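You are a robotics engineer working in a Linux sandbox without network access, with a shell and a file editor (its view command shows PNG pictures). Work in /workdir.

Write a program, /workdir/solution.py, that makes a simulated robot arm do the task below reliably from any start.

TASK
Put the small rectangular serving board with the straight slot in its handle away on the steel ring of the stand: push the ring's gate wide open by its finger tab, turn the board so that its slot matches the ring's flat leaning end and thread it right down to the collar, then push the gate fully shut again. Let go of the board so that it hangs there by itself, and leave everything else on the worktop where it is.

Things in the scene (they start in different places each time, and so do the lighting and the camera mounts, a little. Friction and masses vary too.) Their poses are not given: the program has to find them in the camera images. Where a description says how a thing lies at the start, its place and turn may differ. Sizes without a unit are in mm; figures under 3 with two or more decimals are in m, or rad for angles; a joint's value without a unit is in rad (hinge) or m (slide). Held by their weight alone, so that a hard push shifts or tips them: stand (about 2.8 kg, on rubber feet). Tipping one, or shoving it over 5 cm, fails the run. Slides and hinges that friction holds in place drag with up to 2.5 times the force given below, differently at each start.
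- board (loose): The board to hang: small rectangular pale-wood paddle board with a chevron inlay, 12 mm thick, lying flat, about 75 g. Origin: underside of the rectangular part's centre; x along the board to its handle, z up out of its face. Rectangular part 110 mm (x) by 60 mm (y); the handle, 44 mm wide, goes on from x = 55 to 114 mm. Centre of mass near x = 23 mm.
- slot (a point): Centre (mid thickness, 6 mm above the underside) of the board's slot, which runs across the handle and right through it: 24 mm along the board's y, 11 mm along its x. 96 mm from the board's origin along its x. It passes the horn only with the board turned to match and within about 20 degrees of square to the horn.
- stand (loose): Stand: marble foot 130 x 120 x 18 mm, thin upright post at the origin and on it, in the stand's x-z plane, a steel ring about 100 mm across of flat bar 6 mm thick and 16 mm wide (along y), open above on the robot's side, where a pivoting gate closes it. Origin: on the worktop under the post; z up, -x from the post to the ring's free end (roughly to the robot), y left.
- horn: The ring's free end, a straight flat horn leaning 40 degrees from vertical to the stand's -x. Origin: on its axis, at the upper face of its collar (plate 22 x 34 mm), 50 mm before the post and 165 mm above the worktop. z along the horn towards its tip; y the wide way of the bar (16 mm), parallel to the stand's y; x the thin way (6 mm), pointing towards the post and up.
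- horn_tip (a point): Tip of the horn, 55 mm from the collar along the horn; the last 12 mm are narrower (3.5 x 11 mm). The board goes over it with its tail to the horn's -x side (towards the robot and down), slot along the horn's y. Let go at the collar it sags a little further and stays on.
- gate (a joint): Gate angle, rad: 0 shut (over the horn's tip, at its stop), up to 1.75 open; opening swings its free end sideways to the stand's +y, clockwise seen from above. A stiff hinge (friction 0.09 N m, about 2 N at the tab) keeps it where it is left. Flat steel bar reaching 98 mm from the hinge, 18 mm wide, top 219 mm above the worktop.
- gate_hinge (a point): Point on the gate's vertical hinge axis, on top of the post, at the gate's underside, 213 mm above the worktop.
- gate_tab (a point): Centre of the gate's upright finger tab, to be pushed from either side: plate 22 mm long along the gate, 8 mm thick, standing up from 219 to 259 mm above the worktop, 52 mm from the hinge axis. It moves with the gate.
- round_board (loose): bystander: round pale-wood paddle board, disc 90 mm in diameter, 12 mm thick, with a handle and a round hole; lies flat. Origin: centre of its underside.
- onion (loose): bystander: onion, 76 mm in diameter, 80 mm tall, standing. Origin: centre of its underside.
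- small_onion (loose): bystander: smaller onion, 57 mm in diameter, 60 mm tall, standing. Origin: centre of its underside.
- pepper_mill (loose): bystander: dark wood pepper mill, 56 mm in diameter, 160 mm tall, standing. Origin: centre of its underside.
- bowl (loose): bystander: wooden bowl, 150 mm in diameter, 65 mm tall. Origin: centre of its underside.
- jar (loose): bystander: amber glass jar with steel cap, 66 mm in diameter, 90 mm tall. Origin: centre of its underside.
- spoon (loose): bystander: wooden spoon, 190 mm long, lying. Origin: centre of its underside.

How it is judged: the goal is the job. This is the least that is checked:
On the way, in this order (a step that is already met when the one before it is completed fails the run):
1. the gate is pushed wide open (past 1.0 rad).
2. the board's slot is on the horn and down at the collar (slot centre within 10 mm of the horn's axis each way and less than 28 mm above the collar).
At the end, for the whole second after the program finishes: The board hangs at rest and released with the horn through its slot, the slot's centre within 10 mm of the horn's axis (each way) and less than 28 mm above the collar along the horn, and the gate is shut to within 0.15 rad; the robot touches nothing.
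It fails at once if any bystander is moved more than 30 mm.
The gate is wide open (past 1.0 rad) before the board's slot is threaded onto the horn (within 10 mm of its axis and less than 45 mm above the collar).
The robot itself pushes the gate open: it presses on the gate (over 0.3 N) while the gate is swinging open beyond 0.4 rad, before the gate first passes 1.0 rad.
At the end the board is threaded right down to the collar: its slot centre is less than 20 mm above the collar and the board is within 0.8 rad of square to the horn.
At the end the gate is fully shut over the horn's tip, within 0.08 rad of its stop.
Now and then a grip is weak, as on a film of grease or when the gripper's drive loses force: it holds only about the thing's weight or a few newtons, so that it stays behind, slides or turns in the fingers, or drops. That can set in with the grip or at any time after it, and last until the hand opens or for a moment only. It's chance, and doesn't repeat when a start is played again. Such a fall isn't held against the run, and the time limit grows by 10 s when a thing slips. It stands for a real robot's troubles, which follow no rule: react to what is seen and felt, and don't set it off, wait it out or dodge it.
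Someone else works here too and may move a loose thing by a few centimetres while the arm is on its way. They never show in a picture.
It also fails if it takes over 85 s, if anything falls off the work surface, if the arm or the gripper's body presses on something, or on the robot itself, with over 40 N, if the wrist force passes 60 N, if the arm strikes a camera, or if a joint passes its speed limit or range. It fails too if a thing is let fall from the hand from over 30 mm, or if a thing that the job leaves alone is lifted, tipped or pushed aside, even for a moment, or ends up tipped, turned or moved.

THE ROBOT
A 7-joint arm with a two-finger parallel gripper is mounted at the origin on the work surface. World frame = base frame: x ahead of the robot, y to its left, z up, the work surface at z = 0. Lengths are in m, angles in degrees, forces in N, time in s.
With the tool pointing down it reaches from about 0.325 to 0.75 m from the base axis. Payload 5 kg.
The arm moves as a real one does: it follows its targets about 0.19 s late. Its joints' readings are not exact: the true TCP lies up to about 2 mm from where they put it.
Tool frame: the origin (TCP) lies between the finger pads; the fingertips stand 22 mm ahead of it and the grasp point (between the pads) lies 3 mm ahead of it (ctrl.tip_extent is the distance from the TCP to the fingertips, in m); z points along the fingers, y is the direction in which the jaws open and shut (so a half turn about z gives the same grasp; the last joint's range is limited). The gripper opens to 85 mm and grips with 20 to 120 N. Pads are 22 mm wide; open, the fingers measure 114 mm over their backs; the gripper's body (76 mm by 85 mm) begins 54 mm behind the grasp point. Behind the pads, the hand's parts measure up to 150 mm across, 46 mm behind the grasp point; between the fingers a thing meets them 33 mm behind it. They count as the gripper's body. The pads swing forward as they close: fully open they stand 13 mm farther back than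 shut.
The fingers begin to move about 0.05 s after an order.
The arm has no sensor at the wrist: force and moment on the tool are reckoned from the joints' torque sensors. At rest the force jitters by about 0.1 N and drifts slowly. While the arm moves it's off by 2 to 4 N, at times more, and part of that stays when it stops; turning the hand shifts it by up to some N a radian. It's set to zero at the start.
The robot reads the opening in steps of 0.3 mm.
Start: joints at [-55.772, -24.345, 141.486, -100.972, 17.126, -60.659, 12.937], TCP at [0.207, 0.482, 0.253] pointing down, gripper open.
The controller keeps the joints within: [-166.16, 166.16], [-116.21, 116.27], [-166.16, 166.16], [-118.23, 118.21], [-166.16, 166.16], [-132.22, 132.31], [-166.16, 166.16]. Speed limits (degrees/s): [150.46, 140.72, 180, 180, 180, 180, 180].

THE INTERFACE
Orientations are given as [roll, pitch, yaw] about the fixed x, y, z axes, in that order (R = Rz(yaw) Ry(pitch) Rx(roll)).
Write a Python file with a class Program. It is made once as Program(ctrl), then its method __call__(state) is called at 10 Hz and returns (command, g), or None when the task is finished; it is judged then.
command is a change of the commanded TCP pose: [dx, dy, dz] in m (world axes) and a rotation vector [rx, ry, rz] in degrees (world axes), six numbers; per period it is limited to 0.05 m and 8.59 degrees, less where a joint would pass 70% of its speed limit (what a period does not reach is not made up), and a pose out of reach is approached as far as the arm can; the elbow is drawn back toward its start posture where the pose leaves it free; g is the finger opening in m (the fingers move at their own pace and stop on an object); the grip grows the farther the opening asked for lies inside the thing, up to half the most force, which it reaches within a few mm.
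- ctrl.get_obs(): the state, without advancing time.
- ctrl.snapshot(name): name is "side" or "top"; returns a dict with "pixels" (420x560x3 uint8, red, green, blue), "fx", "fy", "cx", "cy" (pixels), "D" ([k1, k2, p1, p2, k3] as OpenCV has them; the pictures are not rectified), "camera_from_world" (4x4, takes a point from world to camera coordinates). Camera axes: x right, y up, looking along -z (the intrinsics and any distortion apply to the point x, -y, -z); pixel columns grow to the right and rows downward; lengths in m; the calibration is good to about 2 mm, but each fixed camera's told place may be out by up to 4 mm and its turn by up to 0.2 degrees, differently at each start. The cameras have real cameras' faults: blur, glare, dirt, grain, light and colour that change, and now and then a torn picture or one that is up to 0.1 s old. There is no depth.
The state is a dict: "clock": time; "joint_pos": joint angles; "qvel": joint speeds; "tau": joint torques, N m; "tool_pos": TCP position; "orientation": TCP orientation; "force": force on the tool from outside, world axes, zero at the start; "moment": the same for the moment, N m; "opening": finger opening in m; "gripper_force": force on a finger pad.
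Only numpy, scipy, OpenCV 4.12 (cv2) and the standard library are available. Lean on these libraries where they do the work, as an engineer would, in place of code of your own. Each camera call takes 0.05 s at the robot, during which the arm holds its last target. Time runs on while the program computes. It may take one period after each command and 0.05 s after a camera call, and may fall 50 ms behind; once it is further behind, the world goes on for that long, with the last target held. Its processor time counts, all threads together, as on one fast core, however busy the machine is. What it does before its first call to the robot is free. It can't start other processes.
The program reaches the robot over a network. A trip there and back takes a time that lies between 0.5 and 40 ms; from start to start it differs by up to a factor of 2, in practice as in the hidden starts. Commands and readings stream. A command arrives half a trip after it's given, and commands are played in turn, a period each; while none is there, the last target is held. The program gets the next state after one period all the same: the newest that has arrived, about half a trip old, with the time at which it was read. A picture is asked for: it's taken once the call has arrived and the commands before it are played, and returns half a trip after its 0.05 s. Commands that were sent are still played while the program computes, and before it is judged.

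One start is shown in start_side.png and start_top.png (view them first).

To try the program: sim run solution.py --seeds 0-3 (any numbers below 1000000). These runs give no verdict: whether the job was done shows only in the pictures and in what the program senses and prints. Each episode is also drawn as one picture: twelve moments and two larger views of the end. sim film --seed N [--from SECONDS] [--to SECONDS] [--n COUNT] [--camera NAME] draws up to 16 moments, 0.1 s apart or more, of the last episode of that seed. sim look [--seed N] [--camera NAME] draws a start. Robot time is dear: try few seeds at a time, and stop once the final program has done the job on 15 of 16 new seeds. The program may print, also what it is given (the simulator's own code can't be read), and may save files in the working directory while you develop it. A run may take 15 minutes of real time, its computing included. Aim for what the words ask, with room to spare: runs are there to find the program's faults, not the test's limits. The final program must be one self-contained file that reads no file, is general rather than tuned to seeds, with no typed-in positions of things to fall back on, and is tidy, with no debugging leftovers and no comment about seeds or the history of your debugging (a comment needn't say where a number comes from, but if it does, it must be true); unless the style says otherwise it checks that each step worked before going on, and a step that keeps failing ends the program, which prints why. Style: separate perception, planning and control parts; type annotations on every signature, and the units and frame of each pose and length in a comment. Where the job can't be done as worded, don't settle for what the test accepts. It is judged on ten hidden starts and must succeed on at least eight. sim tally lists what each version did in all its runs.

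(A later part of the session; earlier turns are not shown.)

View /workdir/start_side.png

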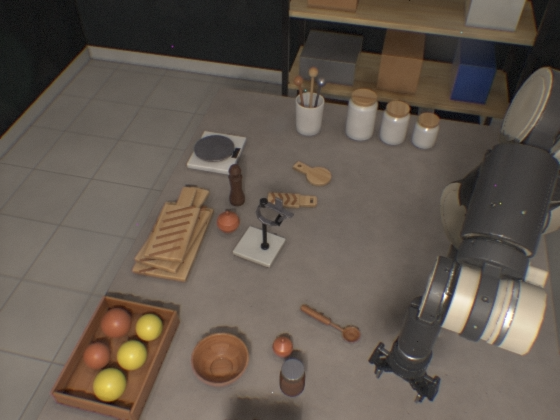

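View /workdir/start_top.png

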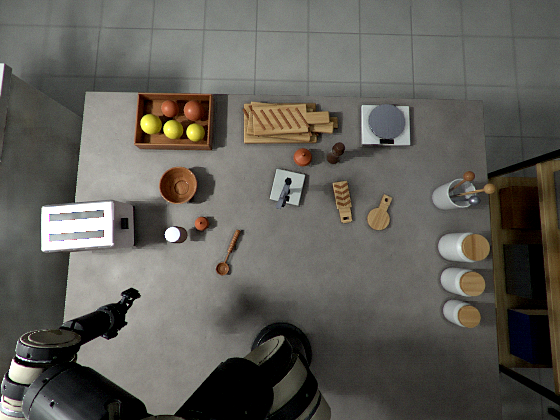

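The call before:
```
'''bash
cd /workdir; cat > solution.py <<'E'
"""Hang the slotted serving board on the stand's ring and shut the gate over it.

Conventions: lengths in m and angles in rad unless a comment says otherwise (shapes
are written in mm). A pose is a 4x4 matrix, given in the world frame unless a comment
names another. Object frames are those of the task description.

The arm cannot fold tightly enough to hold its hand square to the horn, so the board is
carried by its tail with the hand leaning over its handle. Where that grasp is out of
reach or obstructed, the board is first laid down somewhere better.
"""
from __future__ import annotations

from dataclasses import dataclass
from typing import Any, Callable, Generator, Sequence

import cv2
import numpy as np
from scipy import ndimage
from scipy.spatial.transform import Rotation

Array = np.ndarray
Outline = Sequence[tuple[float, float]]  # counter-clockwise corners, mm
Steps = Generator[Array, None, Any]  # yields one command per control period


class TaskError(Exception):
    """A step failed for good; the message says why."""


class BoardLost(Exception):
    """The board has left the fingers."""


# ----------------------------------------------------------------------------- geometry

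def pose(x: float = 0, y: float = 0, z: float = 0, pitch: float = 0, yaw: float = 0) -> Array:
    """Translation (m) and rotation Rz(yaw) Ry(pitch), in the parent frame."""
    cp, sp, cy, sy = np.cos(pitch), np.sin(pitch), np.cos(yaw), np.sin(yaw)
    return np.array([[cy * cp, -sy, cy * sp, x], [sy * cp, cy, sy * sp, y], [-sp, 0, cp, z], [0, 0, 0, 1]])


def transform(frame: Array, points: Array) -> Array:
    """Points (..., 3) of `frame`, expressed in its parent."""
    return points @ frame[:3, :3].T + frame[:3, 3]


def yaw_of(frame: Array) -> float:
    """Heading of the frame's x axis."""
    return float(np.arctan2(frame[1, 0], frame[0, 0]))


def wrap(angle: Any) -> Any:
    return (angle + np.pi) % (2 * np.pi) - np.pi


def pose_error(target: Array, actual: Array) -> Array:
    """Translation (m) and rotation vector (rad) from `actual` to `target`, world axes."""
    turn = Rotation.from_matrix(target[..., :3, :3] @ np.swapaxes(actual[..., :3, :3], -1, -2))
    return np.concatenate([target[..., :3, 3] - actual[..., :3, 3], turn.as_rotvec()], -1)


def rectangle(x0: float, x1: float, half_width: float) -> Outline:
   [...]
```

        size = view.image.shape[1::-1]
        self.corner = np.clip(pixels.min(0) - 8, 0, size).astype(int)
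        far = np.clip(pixels.max(0) + 9, 0, size).astype(int)
        if np.any(far - self.corner < 8):
            raise TaskError("the work is outside the camera's picture")
        window = np.s_[self.corner[1]:far[1], self.corner[0]:far[0]]
        self.image, self.visible = view.image[window], ~hidden[window]
        rows, columns = self.visible.shape
        self.bins = (np.add.outer(np.arange(rows * self.FINE) // self.FINE * columns,
                                  np.arange(columns * self.FINE) // self.FINE) * len(mesh.names))
        self.fit_colours(frame)

    def coverage(self, frame: Array) -> Array:
        """Share of each pixel that each colour covers: (rows, columns, colours)."""
        labels = np.zeros(self.bins.shape, np.uint8)
        pixels = self.view.project(transform(frame, self.mesh.points)) - self.corner
        self.mesh.draw(labels, (pixels + 0.5) * self.FINE - 0.5)
        shape = (*self.visible.shape, len(self.mesh.names))
        counts = np.bincount((self.bins + labels).ravel(), minlength=int(np.prod(shape)))
        return counts.reshape(shape).astype(np.float32) / self.FINE ** 2

    def fit_colours(self, frame: Array) -> None:
        """Estimate the background, the faces' colours and robust pixel weights at this pose."""
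        cover = self.coverage(frame)
        body = cover[..., 0] < 0.9
        outside = (~ndimage.binary_dilation(body) & self.visible).astype(np.float32)[..., None]
        known = np.dstack([self.image * outside, outside])
        spread = cv2.GaussianBlur(known, (0, 0), 1.5) + 1e-3 * cv2.GaussianBlur(known, (0, 0), 6)
        self.background = spread[..., :3] / (spread[..., 3:] + 1e-12)
        self.used = ndimage.binary_dilation(body, iterations=2) & self.visible
        if self.used.sum() < 30:
            self.used = ndimage.binary_dilation(body, iterations=2)
        cover = cv2.GaussianBlur(cover, (0, 0), self.view.blur)
        design = cover[self.used][:, 1:]
        seen = (self.image - cover[..., :1] * self.background)[self.used]
        mean = self.image[self.used].mean(0)
        weight = np.ones((len(seen), 1), np.float32)
        for _ in range(3):
            weighted = (design * weight).T
            colours = np.linalg.solve(weighted @ design + 0.02 * np.eye(design.shape[1]),
                                      weighted @ seen + 0.02 * mean).clip(0, 270)
            misfit = np.linalg.norm(seen - design @ colours, axis=1, keepdims=True)
            weight = 1 / (1 + (misfit / max(3 * np.median(misfit), 10)) ** 2)
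        self.root_weight = np.sqrt(weight)
        self.palette = np.zeros((len(colours) + 1, 4), np.float32)  # red, green, blue, share of background
        self.palette[0, 3], self.palette[1:, :3] = 1, colours

    def render(self, frame: Array) -> Array:
        drawn = cv2.GaussianBlur(self.coverage(frame) @ self.palette, (0, 0), self.view.blur)
        return drawn[..., :3] + drawn[..., 3:] * self.background

    def residual(self, frame: Array) -> Array:
        return ((self.render(frame) - self.image)[self.used] * self.root_weight).ravel()


def refine(view: View, mesh: Mesh, place: Callable[[Array], Array], steps: Sequence[float], hidden: Array) -> Array:
    """Parameters near zero at which the mesh at place(parameters) best explains the picture."""
    x = np.zeros(len(steps))
    patch = Patch(view, mesh, place(x), hidden)
    for _ in range(10):
        slopes = np.column_stack([(patch.residual(place(x + d)) - patch.residual(place(x - d))) / 2
                                  for d in np.diag(steps)])
        change = np.linalg.lstsq(slopes, -patch.residual(place(x)), rcond=None)[0]
        x += np.clip(1.3 * change, -3, 3) * steps
        if np.abs(change).max() < 0.06:
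            break
        patch.fit_colours(place(x))
    return x


def refine_on_worktop(view: View, mesh: Mesh, rough: Array, hidden: Array) -> Array:
    def place(x: Array) -> Array:
        return rough @ pose(x[0], x[1], yaw=x[2])
    return place(refine(view, mesh, place, (0.001, 0.001, 0.012), hidden))


class Obstacles:
    """Distance to the wooden and brown things that both cameras see (their visual hull)."""

    CELL = 0.01  # m
    HEIGHT = 0.2  # of the mapped space, m; no bystander is taller

    def __init__(self, views: Sequence[View], board: tuple[Mesh, Array]) -> None:
        floor = plane_grid(REACH_CENTRE, REACH_SPAN, self.CELL, self.CELL)
        self.origin = floor[0, 0]  # world position of the first cell
        layers = floor + np.arange(0, self.HEIGHT, self.CELL)[:, None, None, None] * [0, 0, 1]
        full = np.ones(layers.shape[:3], bool)
        for view in views:
            warm = cv2.GaussianBlur(view.warmth(), (0, 0), 1.0)
            warm[view.silhouette(board)] = 0 if view is views[0] else 1
            full &= view.sample(warm, layers.reshape(-1, *floor.shape[1:])).reshape(full.shape) > 0.1
        full = np.logical_and.accumulate(ndimage.binary_closing(np.pad(full, 2, "edge"))[2:-2, 2:-2, 2:-2])
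        self.field = ndimage.distance_transform_edt(~full) * self.CELL - self.CELL / 2

    def distance(self, points: Array) -> Array:
        """Distance (m) of world points (..., 3) from the nearest bystander."""
        cells = np.moveaxis((points - self.origin)[..., ::-1], -1, 0) / self.CELL
        above = np.maximum(points[..., 2] - self.HEIGHT, 0)
        return ndimage.map_coordinates(self.field, cells, order=1, mode="nearest") + above / 2


class Perception:
    """Finds the stand and the board. Once the arm is at work only the side camera sees past it."""

    BOARD_SCORE = 0.6  # least correlation that counts as found
    STAND_SCORE = 0.4
    NEARBY = np.array([0.07, 0.07])  # how far a thing is sought from where it was, m
    TEMPLATE_ORIGIN = 0.030  # middle of the board's templates along its x

    def __init__(self, ctrl: Any) -> None:
        self.ctrl = ctrl
        self.side_bias = np.zeros(3)  # correction of the side camera's place, m, world
        self.board, self.hand = board_mesh(), hand_mesh()
        shapes = [(BOARD_OUTLINE, 1.0), (SLOT_OUTLINE, 0.5), *((c, 1.5) for c in CHEVRONS)]
        shapes = [([(x - 1000 * self.TEMPLATE_ORIGIN, y) for x, y in outline], v) for outline, v in shapes]
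        self.board_templates = {yaw: template(shapes, yaw) for yaw in np.radians(np.arange(-180, 180, 5))}

    def look(self, camera: str = "side") -> View:
        shots = [self.ctrl.snapshot(camera) for _ in range(3)]
        return View(shots, 0.8, self.side_bias) if camera == "side" else View(shots, 0.55, np.zeros(3))

    def survey(self) -> tuple[Array, Array, Obstacles]:
        """With the arm out of the way: the stand's and board's poses, and the bystanders."""
        top, side = self.look("top"), self.look("side")
        stand = self.find_stand(side, 0.0, None, [])
        if stand is None:
            raise TaskError("the stand is not to be seen")
        parts = [(stand_mesh(0.0), stand)]
        from_top = self.find_board(top, None, parts)
        from_side = self.find_board(side, from_top, parts)
        if from_top is None and from_side is None:
            raise TaskError("the board is not to be seen")
        board = from_side if from_top is None else from_top
        obstacles = Obstacles([top, side], (self.board, board))
        if from_top is not None and from_side is not None:
            disagreement = (from_top - from_side)[:3, 3]
            if np.linalg.norm(disagreement) < 0.018:
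                self.side_bias = 0.6 * disagreement  # the top camera is the more accurate on the worktop
        return pose(*self.side_bias) @ stand, board, obstacles

    def find_stand(self, view: View, gate_angle: float, near: Array | None,
                   occluders: list[tuple[Mesh, Array]]) -> Array | None:
        """The stand's pose, sought by its white foot and dark post."""
        centre, span = (REACH_CENTRE, REACH_SPAN) if near is None else (near[:2, 3], self.NEARBY)
        yaws = np.radians(np.arange(-44, 45, 4)) if near is None else yaw_of(near) + np.radians(np.arange(-20, 21, 4))
        away = centre - view.eye[:2]
        post = template([(rectangle(0, 95, 6), 1.0), (disc(15), 1.0)], np.arctan2(away[1], away[0]))
        templates = {yaw: template([(rectangle(-45, 85, 60), 1.0)], yaw) * (1 - post) - post for yaw in yaws}
        rough, score = search_plane(view, view.brightness(), 0.018, templates, centre, span)
        if score < self.STAND_SCORE:
            return None
        return refine_on_worktop(view, stand_mesh(gate_angle), rough, view.silhouette(*occluders))

    def find_board(self, view: View, near: Array | None, occluders: list[tuple[Mesh, Array]]) -> Array | None:
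        """The pose of the board lying on the worktop."""
        hidden = view.silhouette(*occluders)
        centre, span, templates = REACH_CENTRE, REACH_SPAN, self.board_templates
        if near is not None:
            centre, span = (near @ pose(self.TEMPLATE_ORIGIN))[:2, 3], self.NEARBY
            templates = {yaw: t for yaw, t in templates.items() if abs(wrap(yaw - yaw_of(near))) < 0.8}
        rough, score = search_plane(view, self.woodiness(view, hidden), BOARD_THICKNESS, templates, centre, span)
        if score < self.BOARD_SCORE:
            return None
        return refine_on_worktop(view, self.board, rough @ pose(-self.TEMPLATE_ORIGIN), hidden)

    @staticmethod
    def woodiness(view: View, hidden: Array) -> Array:
        """Warmth, with hidden pixels filled in from their surroundings."""
        warm = (np.clip(view.warmth(), 0, 0.8) * ~hidden).astype(np.float32)
        seen = cv2.GaussianBlur((~hidden).astype(np.float32), (0, 0), 3)
        return np.where(hidden, cv2.GaussianBlur(warm, (0, 0), 3) / (seen + 0.05), warm)

    def find_raised_board(self, view: View, pivot: Array, board: Array, pitches: Array,
                          occluders: list[tuple[Mesh, Array]]) -> tuple[Array, float] | None:
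        """How a board off the worktop differs from pose `board`, if it can turn about `pivot`'s y.

        Returns its shift square to the line of sight (m, world) and its pitch about the pivot.
        """
        hidden = view.silhouette(*occluders)
        in_pivot = inv(pivot) @ board
        sight = transform(board, SLOT[:3, 3]) - view.eye
        across = np.linalg.svd(sight[None])[2][1:]  # two unit vectors square to the line of sight
        to_pixels = (view.project(view.eye + sight + 0.01 * across) - view.project(view.eye + sight)).T / 0.01
        warm = self.woodiness(view, hidden)
        shades = np.array([0.0] + [{"inlay": 1.5, "slot": 0.5}.get(n, 1.0) for n in self.board.names[1:]], np.float32)
        reach, matches = 7, []  # pixels
        for pitch in pitches:
            frame = pivot @ pose(pitch=pitch) @ in_pivot
            patch = Patch(view, self.board, frame, hidden)
            pattern = cv2.GaussianBlur(patch.coverage(frame) @ shades, (0, 0), view.blur)
            rows, columns = pattern.shape
            around = cv2.getRectSubPix(warm, (columns + 2 * reach, rows + 2 * reach),
                                       tuple(patch.corner + (np.array([columns, rows]) - 1) / 2))
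            mask = (ndimage.binary_dilation(pattern > 0.5, iterations=4) & patch.visible).astype(np.float32)
            scores = np.nan_to_num(cv2.matchTemplate(around, pattern, cv2.TM_CCOEFF_NORMED, mask=mask), posinf=0)
            _, score, _, offset = cv2.minMaxLoc(scores)
            matches.append((score, *np.linalg.solve(to_pixels, np.subtract(offset, reach)), pitch))
        score, *rough = max(matches)
        if score < self.BOARD_SCORE:
            return None

        def place(x: Array) -> Array:
            return pose(*(rough + x)[:2] @ across) @ pivot @ pose(pitch=rough[2] + x[2]) @ in_pivot
        found = rough + refine(view, self.board, place, (0.001, 0.001, 0.015), hidden)
        return found[:2] @ across, float(found[2])


# ----------------------------------------------------------------------------- planning

# The arm's chain, fitted to its joint and TCP readings: the offset before each joint
# and that joint's axis, in the frame of the joint before; then the offset to the TCP.
LINKS = np.array([[0, 0, 0.3626], [0, 0, 0], [0, 0.1105, 0.4212], [0, 0, 0],
                  [0, -0.0956, 0.3402], [0, 0, 0], [0, -0.0692, 0]])
AXES = np.array([[0, 0, 1], [0, 1, 0], [0, 0, 1], [0, -1, 0], [0, 0, 1], [0, -1, 0], [0, 0, 1.0]])
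WRIST_TO_TCP = 0.351
POSTURE = np.radians([-55.772, -24.345, 141.486, -100.972, 17.126, -60.659, 12.937])  # the controller's
POSTURE_PULL = np.array([0, 1, 1, 1, 1, 1, 0])  # joints that it draws back to that posture
EASY_LOW = np.radians([-166, -100, 90, -116, -120, -122, -155])  # joint ranges in which it tracks freely
EASY_HIGH = np.radians([166, 100, 170, -30, 120, -15, 160])


def forward(q: Array) -> tuple[Array, Array, Array]:
    """For joint angles (n, 7): TCP poses, Jacobians and the joints' world positions (n, 7, 3)."""
    turn, point = np.tile(np.eye(3), (len(q), 1, 1)), np.zeros((len(q), 3))
    points, axes = [], []
    for link, axis, angle in zip(LINKS, AXES, q.T):
        point = point + turn @ link
        points.append(point)
        axes.append(turn @ axis)
        turn = turn @ Rotation.from_rotvec(np.outer(angle, axis)).as_matrix()
    points, axes = np.stack(points, 1), np.stack(axes, 1)
    tool = np.tile(np.eye(4), (len(q), 1, 1))
    tool[:, :3, :3], tool[:, :3, 3] = turn * [-1, -1, 1], point + WRIST_TO_TCP * turn[:, :, 2]
    jacobian = np.concatenate([np.cross(axes, tool[:, None, :3, 3] - points), axes], 2).swapaxes(1, 2)
    return tool, jacobian, points


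def settled_joints(tools: Array) -> Array:
    """Joint angles (n, 7) at which the arm would settle for TCP poses (n, 4, 4), limits aside."""
    wrist = tools[:, :3, 3] - WRIST_TO_TCP * tools[:, :3, 2]
    bearing = np.arctan2(wrist[:, 1], wrist[:, 0])
    q = np.tile(np.radians([-128.0, -38, 148, -90, 24, -60, 10]), (len(tools), 1))
    q[:, 0] += bearing
    q[:, 6] += wrap(bearing - np.arctan2(tools[:, 1, 0], tools[:, 0, 0]))
    for _ in range(14):
        actual, jacobian, _ = forward(q)
        error = pose_error(tools, actual)
        pull = 0.6 * POSTURE_PULL * (POSTURE - q)
        transposed = jacobian.swapaxes(1, 2)
        change = pull + (transposed @ np.linalg.solve(jacobian @ transposed + 1e-4 * np.eye(6),
                                                      error[..., None] - jacobian @ pull[..., None]))[..., 0]
        q += change / np.maximum(1, np.abs(change).max(1, keepdims=True) / 0.4)
    q[:, 6] = wrap(q[:, 6])
    q[np.linalg.norm(error[:, :3], axis=1) > 0.005, 3] = 0  # out of reach counts as stretched out
    return q


def strain(q: Array) -> Array:
    """How far (rad) the worst joint of each posture lies outside its easy range."""
    return np.maximum(np.maximum(EASY_LOW - q, q - EASY_HIGH).max(-1), 0)


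def hand_down(place: Array) -> Array:
    """TCP pose at `place`, pointing down but leaning just enough to keep the wrist within reach."""
    radius = np.hypot(*place[:2, 3])
    lean = np.arcsin(np.clip((np.clip(radius, 0.50, 0.68) - radius) / WRIST_TO_TCP, -0.5, 0.5))
    tool = place @ POINT_DOWN
    tool[:3, :3] = Rotation.from_rotvec(lean * np.array([-place[1, 3], place[0, 3], 0]) / radius).as_matrix() @ tool[:3, :3]
    return tool


GATE_GAP = 0.036  # jaw opening while the fingers straddle the tab
GATE_WIDE = 1.52  # angle to which the gate is opened


def gate_hand(stand: Array, angle: float, push: int, rise: float = 0) -> Array:
    """TCP pose astride the tab of a gate at `angle`, `rise` (m) above the working height.

    push = 1 lays the opening finger on the tab's outer edge, -1 the shutting one, 0 centres the tab.
    """
    height = GATE_TOP + 0.009 + TIP_AHEAD_ON_TAB + rise
    edge = stand @ pose(yaw=-angle) @ pose(-TAB_RADIUS, -push * TAB_HALF_THICKNESS, height)
    return hand_down(edge @ pose(yaw=-0.12 * push) @ pose(0.002, push * GATE_GAP / 2))


@dataclass(frozen=True)
class Grip:
    """A grasp across the board's width."""

    along: float  # fingertips' place along the board's x, m
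    lean: float  # hand's tilt from the board's normal towards its handle, rad
    flipped: bool = False  # hand turned half about its own axis

    def pivot(self) -> Array:
        """Middle of the fingertips, in the board frame; their lowest corner just clears the worktop."""
        return pose(self.along, 0, 0.0025 + PAD_HALF_WIDTH * abs(np.sin(self.lean)))

    def tool(self) -> Array:
        """TCP pose in the board frame."""
        return (self.pivot() @ pose(pitch=self.lean) @ pose(z=TIP_AHEAD_ON_BOARD, yaw=np.pi * self.flipped)
                @ POINT_DOWN)


# The more the hand leans, the nearer the tail it must hold for its body to miss the horn's tip.
HANGING_GRIPS = [Grip(0.010, np.radians(30)), Grip(-0.008, np.radians(40)), Grip(-0.034, np.radians(50))]
TURNING_GRIPS = [Grip(BOARD_CENTRE, np.radians(lean), flipped)
                 for lean in (0, 15, -15, 30, -30) for flipped in (False, True)]
ENTRY_HEIGHT = HORN_LENGTH + 0.005  # board's underside above the collar before threading
CARRY_LIFT = 0.04  # height at which the board is turned


def on_horn(stand: Array, height: float, tilt: float, offset: Sequence[float] = (0, 0)) -> Array:
    """Board pose with its underside `height` above the collar, lying `tilt` flatter than square.

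    `offset` (m) moves the slot along the horn's x and y.
    """
    return stand @ HORN @ pose(*offset, height + SLOT[2, 3], pitch=tilt) @ inv(SLOT)


@dataclass(frozen=True)
class HangPlan:
    grip: Grip
    entry_tilt: float  # board's tilt from square at the horn's tip, rad
    seated_tilt: float  # the same at the collar
    look_shift: float  # how far past the horn, along its x, the board is shown to the camera, m

    def tilt(self, height: float) -> float:
        return float(np.interp(height, (0.005, HORN_LENGTH), (self.seated_tilt, self.entry_tilt)))


def plan_hang(stand: Array, grips: Sequence[Grip] = HANGING_GRIPS) -> HangPlan:
    """The least leaning grip, and the least tilt of the board, with which the elbow can thread it."""
    def elbow(boards: list[Array], grip: Grip) -> Array:
        return np.degrees(settled_joints(np.array(boards) @ grip.tool())[:, 3])

    def least_tilt(height: float, grip: Grip) -> float:
        # Past its limit the elbow swings outwards to make up the reach; share the lack with the tilt.
        tilts = np.arange(0, 15)
        fits = elbow([on_horn(stand, height, np.radians(t)) for t in tilts], grip) > -117 - 0.5 * tilts
        return float(np.radians(tilts[np.argmax(fits)] if fits.any() else tilts[-1]))

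    grip = next((g for g in grips if least_tilt(ENTRY_HEIGHT, g) < np.radians(3)), grips[-1])
    entry_tilt = least_tilt(ENTRY_HEIGHT, grip)
    shifts = np.arange(0, 0.1, 0.01)
    free = elbow([on_horn(stand, ENTRY_HEIGHT + 0.02, entry_tilt, (s, 0)) for s in shifts], grip) > -115
    return HangPlan(grip, entry_tilt, least_tilt(0, grip), shifts[np.argmax(free)] if free.any() else shifts[-1])


class PickPlanner:
    """Chooses how to take the board from the worktop, and where to lay it first if need be."""

    # Spheres (x, y, z, radius; m) that enclose the hand in the tool frame and the board in its own.
    HAND = np.array([(0, s * y, z, r) for s in (-1, 1) for y, z, r in
                     ((0.043, 0.004, 0.012), (0.047, -0.018, 0.016), (0.052, -0.048, 0.024))]
                    + [(0, 0, -z, 0.044) for z in (0.09, 0.13, 0.17, 0.21)]
                    + [(0, 0, -0.26, 0.055), (0, 0, -WRIST_TO_TCP, 0.085)])
    BOARD = np.array([(x, 0, 0.01, 0.036) for x in (-0.03, 0, 0.03, 0.06, 0.09)])
    AMPLE = 0.035  # clearance beyond which more is of no use, m

    def __init__(self, obstacles: Obstacles, stand: Array) -> None:
        self.obstacles, self.from_stand = obstacles, inv(stand)

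    def clearance(self, frames: Array, spheres: Array) -> Array:
        """Least gap (m) between the spheres, at each of the poses (n, 4, 4), and anything else."""
        points = spheres[:, :3] @ frames[:, :3, :3].swapaxes(1, 2) + frames[:, None, :3, 3]
        gaps = [self.obstacles.distance(points)]
        in_stand = transform(self.from_stand, points)
        for low, high in (((-0.045, -0.06, 0), (0.085, 0.06, 0.018)), ((-0.01, -0.01, 0), (0.01, 0.01, 0.14)),
                          ((-0.09, -0.02, 0.135), (0.025, 0.02, 0.23)), ((-0.02, 0, 0.21), (0.01, 0.1, 0.26))):
            gaps.append(np.linalg.norm(in_stand - np.clip(in_stand, low, high), axis=-1))
        return (np.min(gaps, 0) - spheres[:, 3]).min(1)

    def rate(self, tools: Array) -> tuple[Array, Array, Array]:
        """Strain (rad), clearance (m) and last joint's angle of the arm at TCP poses (n, 4, 4)."""
        q = settled_joints(tools)
        forearm = forward(q)[2][:, 4]
        ends = np.tile(np.eye(4), (len(q), 1, 1))
        ends[:, :3, 3] = forearm
        gap = np.minimum(self.clearance(tools, self.HAND), self.clearance(ends, np.array([(0, 0, 0, 0.085)])))
        return strain(q), gap, q[:, 6]

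    def can_take(self, board: Array, grip: Grip) -> bool:
        effort, gap, _ = self.rate((board @ grip.tool())[None])
        return bool(effort[0] < 0.02 and gap[0] > 0.015)

    def turning_grips(self, board: Array) -> list[Grip]:
        """Grasps at the centre of mass that are about as good as the best one."""
        effort, gap, _ = self.rate(np.array([board @ grip.tool() for grip in TURNING_GRIPS]))
        cost = 10 * effort + np.abs([g.lean for g in TURNING_GRIPS]) + 50 * np.maximum(0.008 - gap, 0)
        if effort[np.argmin(cost)] > 0.2:
            raise TaskError("the board lies out of the arm's reach")
        return [grip for grip, c in zip(TURNING_GRIPS, cost) if c < cost.min() + 0.1]

    def staging(self, board: Array, held: Sequence[Grip], wanted: Grip, low: bool = True) -> tuple[Array, Grip]:
        """Where to lay the board, held by one of `held`, so that it can then be taken by `wanted`.

        `board` is its present pose; `low` says that it travels just above the worktop.
        """
        spots = np.array([pose(yaw=bearing) @ pose(radius, yaw=turn) @ pose(-BOARD_CENTRE)
                          for bearing in np.radians(np.arange(-36, 30, 4)) for radius in (0.48, 0.51, 0.54, 0.58)
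                          for turn in np.radians(np.arange(-105, 106, 15))])
        gap = np.minimum(self.clearance(spots, self.BOARD), self.clearance(spots @ wanted.tool(), self.HAND))
        wrist = np.linalg.norm((spots @ wanted.tool() @ pose(z=-WRIST_TO_TCP))[:, :2, 3], axis=1)
        travel = np.linalg.norm(spots[:, :2, 3] - board[:2, 3], axis=1)
        order = np.argsort(travel / 10 - np.minimum(gap, self.AMPLE) + ((wrist < 0.48) | (wrist > 0.76)))[:120]
        spots, gap, travel = spots[order], gap[order], travel[order]
        effort, arm_gap, last_joint = self.rate(spots @ wanted.tool())
        options = []
        for grip in held:
            tools = np.concatenate([spots, board[None]]) @ grip.tool()
            place_effort, place_gap, place_joint = self.rate(tools)
            room = np.minimum.reduce([gap, arm_gap, place_gap[:-1]])
            turning = np.abs(place_joint[:-1] - place_joint[-1]) + np.abs(place_joint[:-1] - last_joint)
            cost = 100 * (effort + place_effort[:-1]) - 150 * np.minimum(room, self.AMPLE) + 4 * travel + 0.7 * turning
            options += [(cost[i], room[i], effort[i] + place_effort[i], spots[i], grip) for i in np.argsort(cost)[:12]]
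        for _, room, effort, spot, grip in sorted(options, key=lambda option: option[0]):
            if room > 0.005 and effort < 0.1 and (not low or self.way_is_clear(board, spot, grip)):
                return spot, grip
        raise TaskError("there is no free place from which the board can be taken for hanging")

    def way_is_clear(self, start: Array, end: Array, grip: Grip) -> bool:
        """Whether the hand misses everything between two board poses, at the turning height."""
        ends = [path_coordinates(pose(z=CARRY_LIFT) @ board @ grip.tool()) for board in (start, end)]
        tools = np.array([path_pose(c) for c in np.linspace(*ends, 12)])
        here = min(0.0, self.clearance(tools[:1], self.HAND)[0])
        flat = self.BOARD * [1, 1, 1, 0.6]
        return bool(self.clearance(tools, self.HAND).min() >= here
                    and self.clearance(tools @ inv(grip.tool()), flat).min() > -0.01)


def path_coordinates(tool: Array) -> Array:
    """A TCP pose as radius, bearing and height, the hand's tilt (2) and its twist from the bearing.

    Straight lines in these go round the base and never through the last joint's stop.
    """
    x, y, z = tool[:3, 3]
    bearing = np.arctan2(y, x)
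    upright = (pose(yaw=-bearing) @ tool @ POINT_DOWN)[:3, :3]
    tilt = Rotation.align_vectors(upright[:, 2], [0, 0, 1])[0]
    return np.array([np.hypot(x, y), bearing, z, *tilt.as_rotvec()[:2], yaw_of(tilt.as_matrix().T @ upright)])


def path_pose(c: Array) -> Array:
    """Inverse of path_coordinates."""
    tilted = pose(c[0], 0, c[2])
    tilted[:3, :3] = Rotation.from_rotvec([c[3], c[4], 0]).as_matrix()
    return pose(yaw=c[1]) @ tilted @ pose(yaw=c[5]) @ POINT_DOWN


def trajectory(waypoints: Sequence[Array], speeds: Sequence[float]) -> list[Array]:
    """TCP poses, one per period, past the waypoints with rounded corners; `speeds` in m/s per leg."""
    turn_rate, ramp = np.radians(7.5), 4  # per period; periods
    nodes = np.array([path_coordinates(w) for w in waypoints])
    legs = np.diff(nodes, axis=0)
    length = np.linalg.norm(legs[:, :3] * np.column_stack([np.ones(len(legs)), nodes[1:, 0], np.ones(len(legs))]), axis=1)
    angle = np.linalg.norm(np.column_stack([legs[:, 3:5], legs[:, 1] + legs[:, 5]]), axis=1)
    times = np.cumsum([0, *np.maximum.reduce([10 * length / speeds, angle / turn_rate, np.ones(len(legs))])])
    ticks = np.arange(2 - ramp, np.ceil(times[-1]) + ramp)
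    path = np.column_stack([np.interp(ticks, times, column) for column in nodes.T])
    return [path_pose(c) for c in np.lib.stride_tricks.sliding_window_view(path, ramp, axis=0).mean(-1)]


# ------------------------------------------------------------------------------ control

class Arm:
    """Motion and sensing; its generator methods yield one command per period."""

    FAST, CARRY, NEAR, SLOW = 0.42, 0.30, 0.12, 0.04  # m/s

    def __init__(self, state: dict) -> None:
        self.sense(state)
        self.target = self.tool.copy()  # commanded TCP pose
        self.jaws = float(state["opening"])  # commanded opening, m
        self.carrying = False

    def sense(self, state: dict) -> None:
        self.state = state
        self.tool = pose(*state["tool_pos"])  # measured TCP pose
        self.tool[:3, :3] = Rotation.from_euler("xyz", state["orientation"], degrees=True).as_matrix()

    def holds_board(self) -> bool:
        return abs(self.state["opening"] - BOARD_WIDTH) < 0.005

    def step(self, target: Array) -> Steps:
        """One period towards a nearby TCP pose."""
        change = pose_error(target, self.target)
        self.target = target
        yield np.concatenate([change[:3], np.degrees(change[3:])])
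        if self.carrying and not self.holds_board():
            self.carrying = False
            raise BoardLost

    def wait(self, periods: int) -> Steps:
        for _ in range(periods):
            yield from self.step(self.target)

    def settle(self) -> Steps:
        """Wait for the arm to reach its target; returns whether it did."""
        close = 0
        for _ in range(10):
            yield from self.wait(1)
            error = pose_error(self.target, self.tool)
            close = close + 1 if np.linalg.norm(error[:3]) < 0.0016 and np.linalg.norm(error[3:]) < 0.008 else 0
            if close == 2:
                break
        return close > 0

    def move(self, *legs: tuple[Array, float], settle: bool = True) -> Steps:
        """Go through (TCP pose, speed) legs. What the controller drops on the way is made up."""
        for _ in range(3):
            for target in trajectory([self.target, *(leg[0] for leg in legs)], [leg[1] for leg in legs]):
                yield from self.step(target)
            if not settle or (yield from self.settle()):
                return
            self.target, legs = self.tool.copy(), [(legs[-1][0], self.SLOW)]
        raise TaskError("the arm cannot reach a pose that it needs")

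    def mean_force(self, periods: int = 3) -> Steps:
        """Force on the resting tool, N, world axes."""
        readings = []
        for _ in range(periods):
            yield from self.wait(1)
            readings.append(self.state["force"])
        return np.mean(readings, axis=0)


class Job:
    """The task, step by step; each step checks its result."""

    APPROACH_JAWS = 0.078  # openings, m
    LIGHT_JAWS = 0.0585
    FIRM_JAWS = 0.050
    TRAVEL_HEIGHT = 0.32  # TCP height at which the fingers clear everything
    HOVER_HEIGHT = 0.12  # TCP height at which the side camera sees under the hand
    CONTACT = 3.0  # force that stands out of the estimate's noise, N
    ATTEMPTS = 4

    def __init__(self, arm: Arm, eyes: Perception) -> None:
        self.arm, self.eyes = arm, eyes
        self.gate_angle = 0.0
        self.stand, self.board, self.obstacles = eyes.survey()

    def run(self) -> Steps:
        yield from self.open_gate()
        for _ in range(self.ATTEMPTS):
            try:
                plan = plan_hang(self.stand)
                yield from self.take_board(plan.grip)
                if (yield from self.hang_board(plan)):
                    break
            except BoardLost:
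                print("The board slipped out of the fingers.")
                yield from self.find_fallen_board()
        else:
            raise TaskError("the board would not stay in the fingers until it was on the horn")
        yield from self.shut_gate()

    # Looking

    def hand_part(self) -> tuple[Mesh, Array]:
        return self.eyes.hand, self.arm.tool

    def stand_part(self) -> tuple[Mesh, Array]:
        return stand_mesh(self.gate_angle), self.stand

    def update_stand(self, view: View, *occluders: tuple[Mesh, Array]) -> float:
        """Find the stand again; returns how far (m) its horn has moved."""
        found = self.eyes.find_stand(view, self.gate_angle, self.stand, [self.hand_part(), *occluders])
        if found is None:
            raise TaskError("the stand is no longer to be seen")
        moved = np.linalg.norm(((found - self.stand) @ HORN)[:3, 3])
        self.stand = found
        return float(moved)

    def update_board(self) -> float:
        """Find the board again on the worktop; returns how far (m) it has moved."""
        view, parts = self.eyes.look(), [self.hand_part(), self.stand_part()]
        for near in (self.board, None):
            found = self.eyes.find_board(view, near, parts)
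            if found is not None:
                moved = np.linalg.norm((found - self.board)[:3, 3])
                self.board = found
                return float(moved)
        raise TaskError("the board is no longer to be seen on the worktop")

    def raised(self, height: float) -> Array:
        """The commanded TCP pose, lifted to at least `height`."""
        return pose(z=max(height - self.arm.target[2, 3], 0)) @ self.arm.target

    # The gate

    def straddle_tab(self) -> Steps:
        """From travel height: lower the fingers on both sides of the tab."""
        arm = self.arm
        arm.jaws = GATE_GAP
        for _ in range(3):
            yield from arm.move((gate_hand(self.stand, self.gate_angle, 0, 0.055), arm.FAST))
            if self.update_stand(self.eyes.look()) < 0.006:
                break
        yield from arm.move((gate_hand(self.stand, self.gate_angle, 0), arm.NEAR), settle=False)

    def swing_gate(self, angle: float) -> Steps:
        """Push the tab round to `angle`; returns the finger's force (N) late in the swing."""
        arm = self.arm
        push = 1 if angle > self.gate_angle else -1
        yield from arm.move((gate_hand(self.stand, self.gate_angle, push), arm.SLOW), settle=False)
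        forces = []
        share = np.convolve(np.linspace(0, 1, 18), np.ones(4) / 4, "full")[:18]
        for s in np.concatenate([share, np.linspace(share[-1], 1, 4)[1:]]):
            yield from arm.step(gate_hand(self.stand, self.gate_angle + s * (angle - self.gate_angle), push))
            forces.append(arm.state["gripper_force"])
        yield from arm.wait(2)
        return float(np.median(forces[-7:]))

    def leave_tab(self) -> Steps:
        arm = self.arm
        yield from arm.move((gate_hand(self.stand, self.gate_angle, 0), arm.NEAR),
                            (gate_hand(self.stand, self.gate_angle, 0, 0.065), arm.NEAR * 1.5), settle=False)

    def open_gate(self) -> Steps:
        arm = self.arm
        yield from arm.move((self.raised(self.TRAVEL_HEIGHT), arm.FAST), settle=False)
        for _ in range(3):
            yield from self.straddle_tab()
            if (yield from self.swing_gate(GATE_WIDE)) > 0.3:
                self.gate_angle = GATE_WIDE
                yield from self.leave_tab()
                return
            yield from arm.move((self.raised(self.TRAVEL_HEIGHT), arm.NEAR), settle=False)
        raise TaskError("the finger does not meet the gate's tab")

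    def shut_gate(self) -> Steps:
        """Swing the gate nearly shut with the arm; the finger alone then feels for its stop."""
        arm = self.arm
        for _ in range(2):
            yield from self.straddle_tab()
            drag = yield from self.swing_gate(0.07)
            if drag > 0.3:
                self.gate_angle = 0.07
                yield from arm.settle()
                while arm.jaws > 0.012 and arm.state["gripper_force"] < 1.3 * drag + 0.8:
                    arm.jaws -= 0.001
                    yield from arm.wait(1)
                travel = (GATE_GAP - arm.state["opening"]) / 2
                stopped = arm.jaws > 0.012 and travel < 0.011
                arm.jaws, self.gate_angle = GATE_GAP, 0.0
                yield from self.leave_tab()
                if stopped:
                    yield from arm.settle()
                    return
            else:
                yield from arm.move((self.raised(self.TRAVEL_HEIGHT), arm.NEAR), settle=False)
        raise TaskError("the gate does not come to its stop")

    # Taking the board

    def hover_over_board(self) -> Steps:
        """Bring the hand over the board and find the board from there."""
        arm = self.arm
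        arm.jaws = self.APPROACH_JAWS
        for _ in range(3):
            turn = path_coordinates(self.board @ POINT_DOWN)[5]
            half_turn = np.pi if abs(turn) > 2.4 else 0.0
            hover = hand_down(self.board @ pose(BOARD_CENTRE, 0, self.HOVER_HEIGHT, yaw=half_turn))
            legs = [(hover, arm.CARRY)]
            if np.linalg.norm((hover - arm.target)[:2, 3]) > 0.1:
                legs.insert(0, (pose(z=self.TRAVEL_HEIGHT - self.HOVER_HEIGHT) @ hover, arm.FAST))
            yield from arm.move(*legs, settle=False)
            yield from arm.wait(3)
            if self.update_board() < 0.06:
                return

    def grasp(self, grip: Grip) -> Steps:
        """Close on the board and lift it off the worktop; returns whether it is held."""
        arm = self.arm
        tool = self.board @ grip.tool()
        yield from arm.move((pose(z=0.045) @ tool, arm.CARRY))
        yield from arm.move((tool, arm.NEAR * 0.7))
        # The pads swing forward as they squeeze, so the firm grip waits until the board is off the worktop.
        for arm.jaws in (0.068, 0.062, 0.060, self.LIGHT_JAWS, self.LIGHT_JAWS):
            yield from arm.wait(1)
        for rise in (0.0005, 0.001, 0.002, 0.003):
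            yield from arm.step(pose(z=rise) @ tool)
        arm.jaws = self.FIRM_JAWS
        yield from arm.wait(2)
        arm.carrying = arm.holds_board()
        if not arm.carrying:
            arm.jaws = self.APPROACH_JAWS
            yield from arm.wait(2)
        return arm.carrying

    def set_down(self, tool: Array) -> Steps:
        """From just above: lower the board to the worktop in a grip that gives way, and let go."""
        arm = self.arm
        arm.jaws = self.LIGHT_JAWS
        yield from arm.move((pose(z=0.0015) @ tool, arm.SLOW))
        arm.carrying, arm.jaws = False, self.APPROACH_JAWS
        yield from arm.wait(3)

    def take_board(self, grip: Grip) -> Steps:
        """End with the board in `grip`, just off the worktop."""
        arm = self.arm
        for _ in range(self.ATTEMPTS + 1):
            yield from self.hover_over_board()
            planner = PickPlanner(self.obstacles, self.stand)
            if planner.can_take(self.board, grip):
                if (yield from self.grasp(grip)):
                    return
                continue
            spot, turning = planner.staging(self.board, planner.turning_grips(self.board), grip)
            if (yield from self.grasp(turning)):
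                tool = spot @ turning.tool()
                yield from arm.move((pose(z=CARRY_LIFT) @ self.board @ turning.tool(), arm.NEAR),
                                    (pose(z=CARRY_LIFT) @ tool, arm.CARRY), (pose(z=0.012) @ tool, arm.NEAR))
                yield from self.set_down(tool)
                self.board = spot
        raise TaskError("the board could not be taken in the grip needed to hang it")

    def find_fallen_board(self) -> Steps:
        arm = self.arm
        arm.jaws = self.APPROACH_JAWS
        yield from arm.move((self.raised(self.TRAVEL_HEIGHT), arm.CARRY), settle=False)
        yield from arm.wait(3)
        found = self.eyes.find_board(self.eyes.look(), None, [self.hand_part(), self.stand_part()])
        if found is None:
            raise TaskError("the fallen board is not lying flat where the camera sees it")
        self.board = found

    def lay_board_down(self, grip: Grip, droop: float) -> Steps:
        """Put back a board that has turned in the fingers: its handle lands first and it is drawn flat."""
        arm = self.arm
        held = Grip(grip.along, float(np.clip(grip.lean - droop, 0, grip.lean)))
        spot, _ = PickPlanner(self.obstacles, self.stand).staging(self.board, [held], grip, low=False)
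        tool = spot @ held.tool()
        length = BOARD_END - grip.along
        arc = [pose(*spot[:2, 0] * length * (1 - np.cos(a)) * 0.5, 0.012 + length * np.sin(a)) @ tool
               for a in np.linspace(np.pi / 2, 0, 6)]
        yield from arm.move((self.raised(self.TRAVEL_HEIGHT), arm.CARRY),
                            (pose(z=self.TRAVEL_HEIGHT - arc[0][2, 3]) @ arc[0], arm.CARRY), (arc[0], arm.CARRY))
        arm.jaws = self.LIGHT_JAWS
        yield from arm.move(*((point, arm.NEAR) for point in arc[1:]), settle=False)
        yield from self.set_down(tool)
        self.board = spot

    # Hanging it

    def hang_board(self, plan: HangPlan) -> Steps:
        """Thread the held board and let go; returns False if it had to be laid down again."""
        arm = self.arm
        arm_up = [(self.raised(0.22), arm.CARRY)]
        for _ in range(3):
            show = on_horn(self.stand, ENTRY_HEIGHT + 0.02, plan.entry_tilt, (plan.look_shift, 0)) @ plan.grip.tool()
            yield from arm.move(*arm_up, (pose(z=0.07) @ show, arm.CARRY), (show, arm.NEAR))
            arm_up = []
            view = self.eyes.look()
            if self.update_stand(view, (self.eyes.board, arm.tool @ inv(plan.grip.tool()))) > 0.015:
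                plan = plan_hang(self.stand, [plan.grip])
            stand, in_board, droop = self.measure_grip(view, plan.grip)
            if in_board is None:
                print("The board has moved in the fingers.")
                yield from self.lay_board_down(plan.grip, droop)
                return False
            if (yield from self.thread(stand, in_board, plan)):
                yield from self.release(plan)
                return True
        raise TaskError("the slot does not go over the horn")

    def measure_grip(self, view: View, grip: Grip) -> tuple[Array, Array | None, float]:
        """Compare the held board with the stand in one picture, so that the camera's errors cancel.

        Returns the stand's pose as the arm's readings would put it, the TCP pose in the board
        frame (None if the board has slipped too far) and the board's droop in the fingers.
        """
        board = self.arm.tool @ inv(grip.tool())
        seen = self.eyes.find_raised_board(view, board @ grip.pivot(), board, np.radians(np.arange(-6, 130, 6)),
                                           [self.hand_part()])
        if seen is None:
            return self.stand, None, np.pi / 2
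        shift, droop = seen
        # One camera gives no depth: take the likeliest mix of the arm's error and the board's slide.
        along, sight = board[:3, 0], transform(board, SLOT[:3, 3]) - view.eye
        slide_variance = 0.003 ** 2
        precision = inv(np.diag([0.003, 0.003, 0.0012]) ** 2 + slide_variance * np.outer(along, along))
        shift = shift - sight * (sight @ precision @ shift) / (sight @ precision @ sight)
        if abs(droop) > 0.12 or np.linalg.norm(shift) > 0.016:
            return self.stand, None, droop
        slide = slide_variance * along @ precision @ shift
        actual = pose(slide) @ grip.pivot() @ pose(pitch=droop) @ inv(grip.pivot())
        return pose(*(slide * along - shift)) @ self.stand, inv(actual) @ grip.tool(), droop

    def thread(self, stand: Array, in_board: Array, plan: HangPlan) -> Steps:
        """Slide the board down the horn to its collar; returns whether it got there."""
        arm = self.arm
        horn_axes = (stand @ HORN)[:3, :3]
        offset = np.zeros(2)  # of the slot, along the horn's x and y, m

        def hand(height: float) -> Array:
            return on_horn(stand, height, plan.tilt(height), offset) @ in_board

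        def slot_position() -> Array:
            """The slot's lower mouth in the horn frame, from the arm's readings."""
            return (inv(stand @ HORN) @ arm.tool @ inv(in_board) @ SLOT)[:3, 3] - [0, 0, SLOT[2, 3]]

        def descend(height: float) -> Steps:
            """Go down until something stops the board; returns the height at which it did."""
            rest, force = (yield from arm.mean_force()), np.zeros(3)
            while height > -0.005:
                height -= 0.0025 if 0.008 < height < HORN_SHOULDER - 0.006 else 0.001
                yield from arm.step(hand(height))
                force = 0.4 * force + 0.6 * (arm.state["force"] - rest) @ horn_axes
                if force[2] > self.CONTACT:
                    break
                if height < HORN_LENGTH - 0.003:
                    excess = force[:2] - np.clip(force[:2], -2, 2)
                    offset[:] += np.clip(0.00015 * excess, -0.0004, 0.0004)
            return float(slot_position()[2])

        def centre(height: float) -> Steps:
            """With the horn's tip in the slot: touch the slot's four walls and go to their middle."""
            for axis, play in ((0, 0.009), (1, 0.015)):
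                walls, start = [], offset[axis]
                for sign in (1, -1):
                    rest = yield from arm.mean_force()
                    while (abs(offset[axis] - start) < play
                           and -sign * (arm.state["force"] - rest) @ horn_axes[:, axis] < self.CONTACT):
                        offset[axis] += sign * 0.001
                        yield from arm.step(hand(height))
                    walls.append(slot_position()[axis])
                    offset[axis] = walls[-1] - sign * play / 3
                    yield from arm.step(hand(height))
                    yield from arm.wait(2)
                offset[axis] = np.mean(walls)
                yield from arm.step(hand(height))
                yield from arm.wait(2)

        guesses = [(0.003, 0.004), (-0.003, -0.004), (0.005, -0.003), (-0.005, 0.003)]
        height, speed = ENTRY_HEIGHT, arm.SLOW * 1.5
        for _ in range(6):
            yield from arm.move((hand(height), speed))
            reached = yield from descend(height)
            if reached < 0.010:
                yield from arm.step(hand(reached + 0.001))
                return True
            height = reached + 0.004
            yield from arm.move((hand(height), arm.SLOW))
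            if reached < HORN_LENGTH - 0.007:
                yield from centre(height)
            elif guesses:
                height, offset[:] = ENTRY_HEIGHT, guesses.pop(0)
            else:
                break
        yield from arm.move((hand(ENTRY_HEIGHT + 0.005), arm.SLOW))
        return False

    def release(self, plan: HangPlan) -> Steps:
        """Let the board sag onto the collar, draw the hand back and check that it hangs."""
        arm = self.arm
        arm.carrying = False
        for arm.jaws in (self.LIGHT_JAWS, 0.0595, 0.060, 0.061, 0.066, self.APPROACH_JAWS, self.APPROACH_JAWS):
            yield from arm.wait(1)
        back = arm.target @ pose(z=-0.10)
        yield from arm.move((back, arm.NEAR), (pose(z=self.TRAVEL_HEIGHT - back[2, 3]) @ back, arm.NEAR * 1.5))
        board = on_horn(self.stand, 0.002, 0)
        seen = self.eyes.find_raised_board(self.eyes.look(), board @ SLOT, board, np.radians(np.arange(-40, 1, 5)),
                                           [self.hand_part()])
        if seen is None or np.linalg.norm(seen[0]) > 0.012:
            raise TaskError("the board is not hanging at the collar")


class Program:
    def __init__(self, ctrl: Any) -> None:
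        cv2.setNumThreads(1)
        self.eyes = Perception(ctrl)
        self.arm: Arm | None = None
        self.steps = self.work()

    def work(self) -> Steps:
        try:
            yield from Job(self.arm, self.eyes).run()
            print("Done: the board hangs at the collar and the gate is shut.")
        except TaskError as error:
            print(f"Stopped: {error}.")

    def __call__(self, state: dict) -> tuple[Array, float] | None:
        if self.arm is None:
            self.arm = Arm(state)
        self.arm.sense(state)
        command = next(self.steps, None)
        return None if command is None else (command, self.arm.jaws)
E
cat > dev/off.py <<'E'
import sys,time,pickle,itertools;sys.path.insert(0,'/workdir')
import solution as S,numpy as np,cv2
from solution import *
cv2.setNumThreads(1);np.set_printoptions(precision=3,suppress=True,linewidth=200)
class C:
    def __init__(s,d):s.it={n:itertools.cycle(d[n]) for n in('top','side')}
    def snapshot(s,n):return next(s.it[n])
sp=S.search_plane;sc=[]
def sp2(*a):
    r=sp(*a);sc.append(round(r[1],2));return r
S.search_plane=sp2
f=lambda T:np.round([T[0,3]*1e3,T[1,3]*1e3,np.degrees(yaw_of(T))],1)
tiles=[]
for i in range(12):
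    e=Perception(C(pickle.load(open(f'/workdir/dev/s{i}.pkl','rb'))));t=time.time();sc.clear();st,b,o=e.survey();t1=time.time()
    h=plan_hang(st);t2=time.time();P=PickPlanner(o,st);ok=P.can_take(b,h.grip)
    try: spot,g=P.staging(b,P.turning_grips(b),h.grip)
    except TaskError as x: print(x);spot=b;g=h.grip
    print(i,f(st),f(b),sc,e.side_bias*1e3,np.degrees([h.grip.lean,h.entry_tilt,h.seated_tilt]),h.look_shift,ok,f(spot),round(g.lean,2),g.flipped,np.array(P.rate((spot@h.grip.tool())[None])).ravel(),np.array([t1-t,t2-t1,time.time()-t2]))
    H=cv2.applyColorMap(((o.field<0).sum(0)*13).clip(0,255).astype('u1'),cv2.COLORMAP_JET);H=cv2.resize(H,None,fx=4,fy=4,interpolation=0)
    px=lambda p:((p[...,:2]-o.origin[:2])*400+2).astype('i4')
    for T,c in((b,(255,255,255)),(spot,(0,255,0))):cv2.polylines(H,[px(transform(T,corners(BOARD_OUTLINE,0)))],True,c)
    cv2.polylines(H,[px(transform(st,corners(rectangle(-45,85,60),0)))],True,(255,255,255));T=spot@h.grip.tool();cv2.polylines(H,[px(np.array([T[:3,3],T[:3,3]-.351*T[:3,2]]))],False,(0,255,0),2)
    tiles.append(H.transpose(1,0,2)[::-1,::-1])
cv2.imwrite('/workdir/dev/z.png',np.vstack([np.hstack(tiles[j*4:j*4+4]) for j in range(3)]))
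E
OMP_NUM_THREADS=1 python3 dev/off.py
```

View /workdir/dev/z.png

```text
0 [659.8  17.7 -16.8] [ 521.8 -155.1  -78. ] [0.8, 0.98, 0.96] [ 4.205 -1.876  0.   ] [40.  0.  0.] 0.0 False [ 415.8 -191.6   -9. ] 0.0 False [ 0.02   0.02  -0.036] [1.099 0.038 0.115]
there is no free place from which the board can be taken for hanging
1 [543.9 271.4  15.3] [ 559.6 -233.2 -126.8] [0.83, 0.93, 0.89] [-2.123  4.527  0.   ] [50.  0.  0.] 0.02 False [ 559.6 -233.2 -126.8] 0.87 False [0.708 0.024 0.973] [0.988 0.036 0.114]
there is no free place from which the board can be taken for hanging
2 [508.5   7.3 -14. ] [ 495.1 -276.2 -129.7] [0.77, 0.98, 0.95] [-0.674 -2.923  0.   ] [50. 12.  7.] 0.06 False [ 495.1 -276.2 -129.7] 0.87 False [0.827 0.022 0.882] [0.876 0.038 0.097]
3 [491.4 192.6   2.5] [ 561.1 -285.1  120.5] [0.82, 0.98, 0.95] [0.147 1.489 0.   ] [50.  9.  4.] 0.05 False [ 501.3 -292.6   62. ] 0.26 False [ 0.     0.063 -0.709] [0.662 0.046 0.144]
4 [623.5 201.8 -14.1] [ 524.3 -206.3  126.2] [0.75, 0.97, 0.96] [0.763 0.617 0.   ] [30.  0.  0.] 0.03 False [ 505.4 -207.6   85. ] 0.0 False [ 0.     0.092 -1.154] [0.801 0.029 0.109]
there is no free place from which the board can be taken for hanging
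5 [580.1  61.8  -7.3] [ 546.  -115.2  -21.7] [0.79, 0.97, 0.79] [-0.652 -3.34   0.   ] [50.  2.  0.] 0.03 False [ 546.  -115.2  -21.7] 0.87 False [ 0.524 -0.027  0.541] [1.026 0.04  0.091]
6 [504.5 170.3  -3.8] [498.3 -29.7 -26.3] [0.78, 0.97, 0.89] [-0.691 -0.996  0.   ] [50.  8.  3.] 0.05 False [487.8  -6.   15. ] 0.0 False [ 0.     0.036 -0.004] [0.95  0.045 0.103]
7 [524.5 162.5  -8.9] [ 446.  -290.5   18.2] [0.83, 0.97, 0.95] [ 0.432 -1.854  0.   ] [50.  5.  1.] 0.04 False [ 365.6 -285.7    9. ] 0.26 False [ 0.     0.04  -0.333] [0.746 0.046 0.117]
8 [606.2 210.8   9.7] [ 538.7 -161.8  -30.8] [0.84, 0.85, 0.81] [1.158 1.968 0.   ] [40.  1.  0.] 0.02 False [516.9 -30.2 -19. ] 0.0 False [0.    0.044 0.372] [1.106 0.034 0.105]
9 [692.2 193.2  10.2] [474.1 -76.1  59.7] [0.76, 0.92, 0.97] [ 2.233 -5.694  0.   ] [30.  0.  0.] 0.0 True [466.3 -88.   67. ] 0.0 False [ 0.     0.039 -0.695] [1.148 0.028 0.112]
10 [623.1 143.2 -11.5] [ 502.9 -298.3   44.9] [0.81, 0.99, 0.96] [ 1.268 -4.834  0.   ] [40.  0.  0.] 0.01 True [ 496.4 -289.1   47. ] 0.26 False [ 0.     0.034 -0.688] [1.051 0.032 0.107]
11 [583.3 185.7 -15.7] [ 730.5 -247.9  -38.5] [0.79, 0.71, 0.74] [0. 0. 0.] [40.  0.  0.] 0.02 False [ 518.7 -171.8   89. ] -0.26 True [ 0.     0.006 -0.973] [0.922 0.038 0.115]
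```

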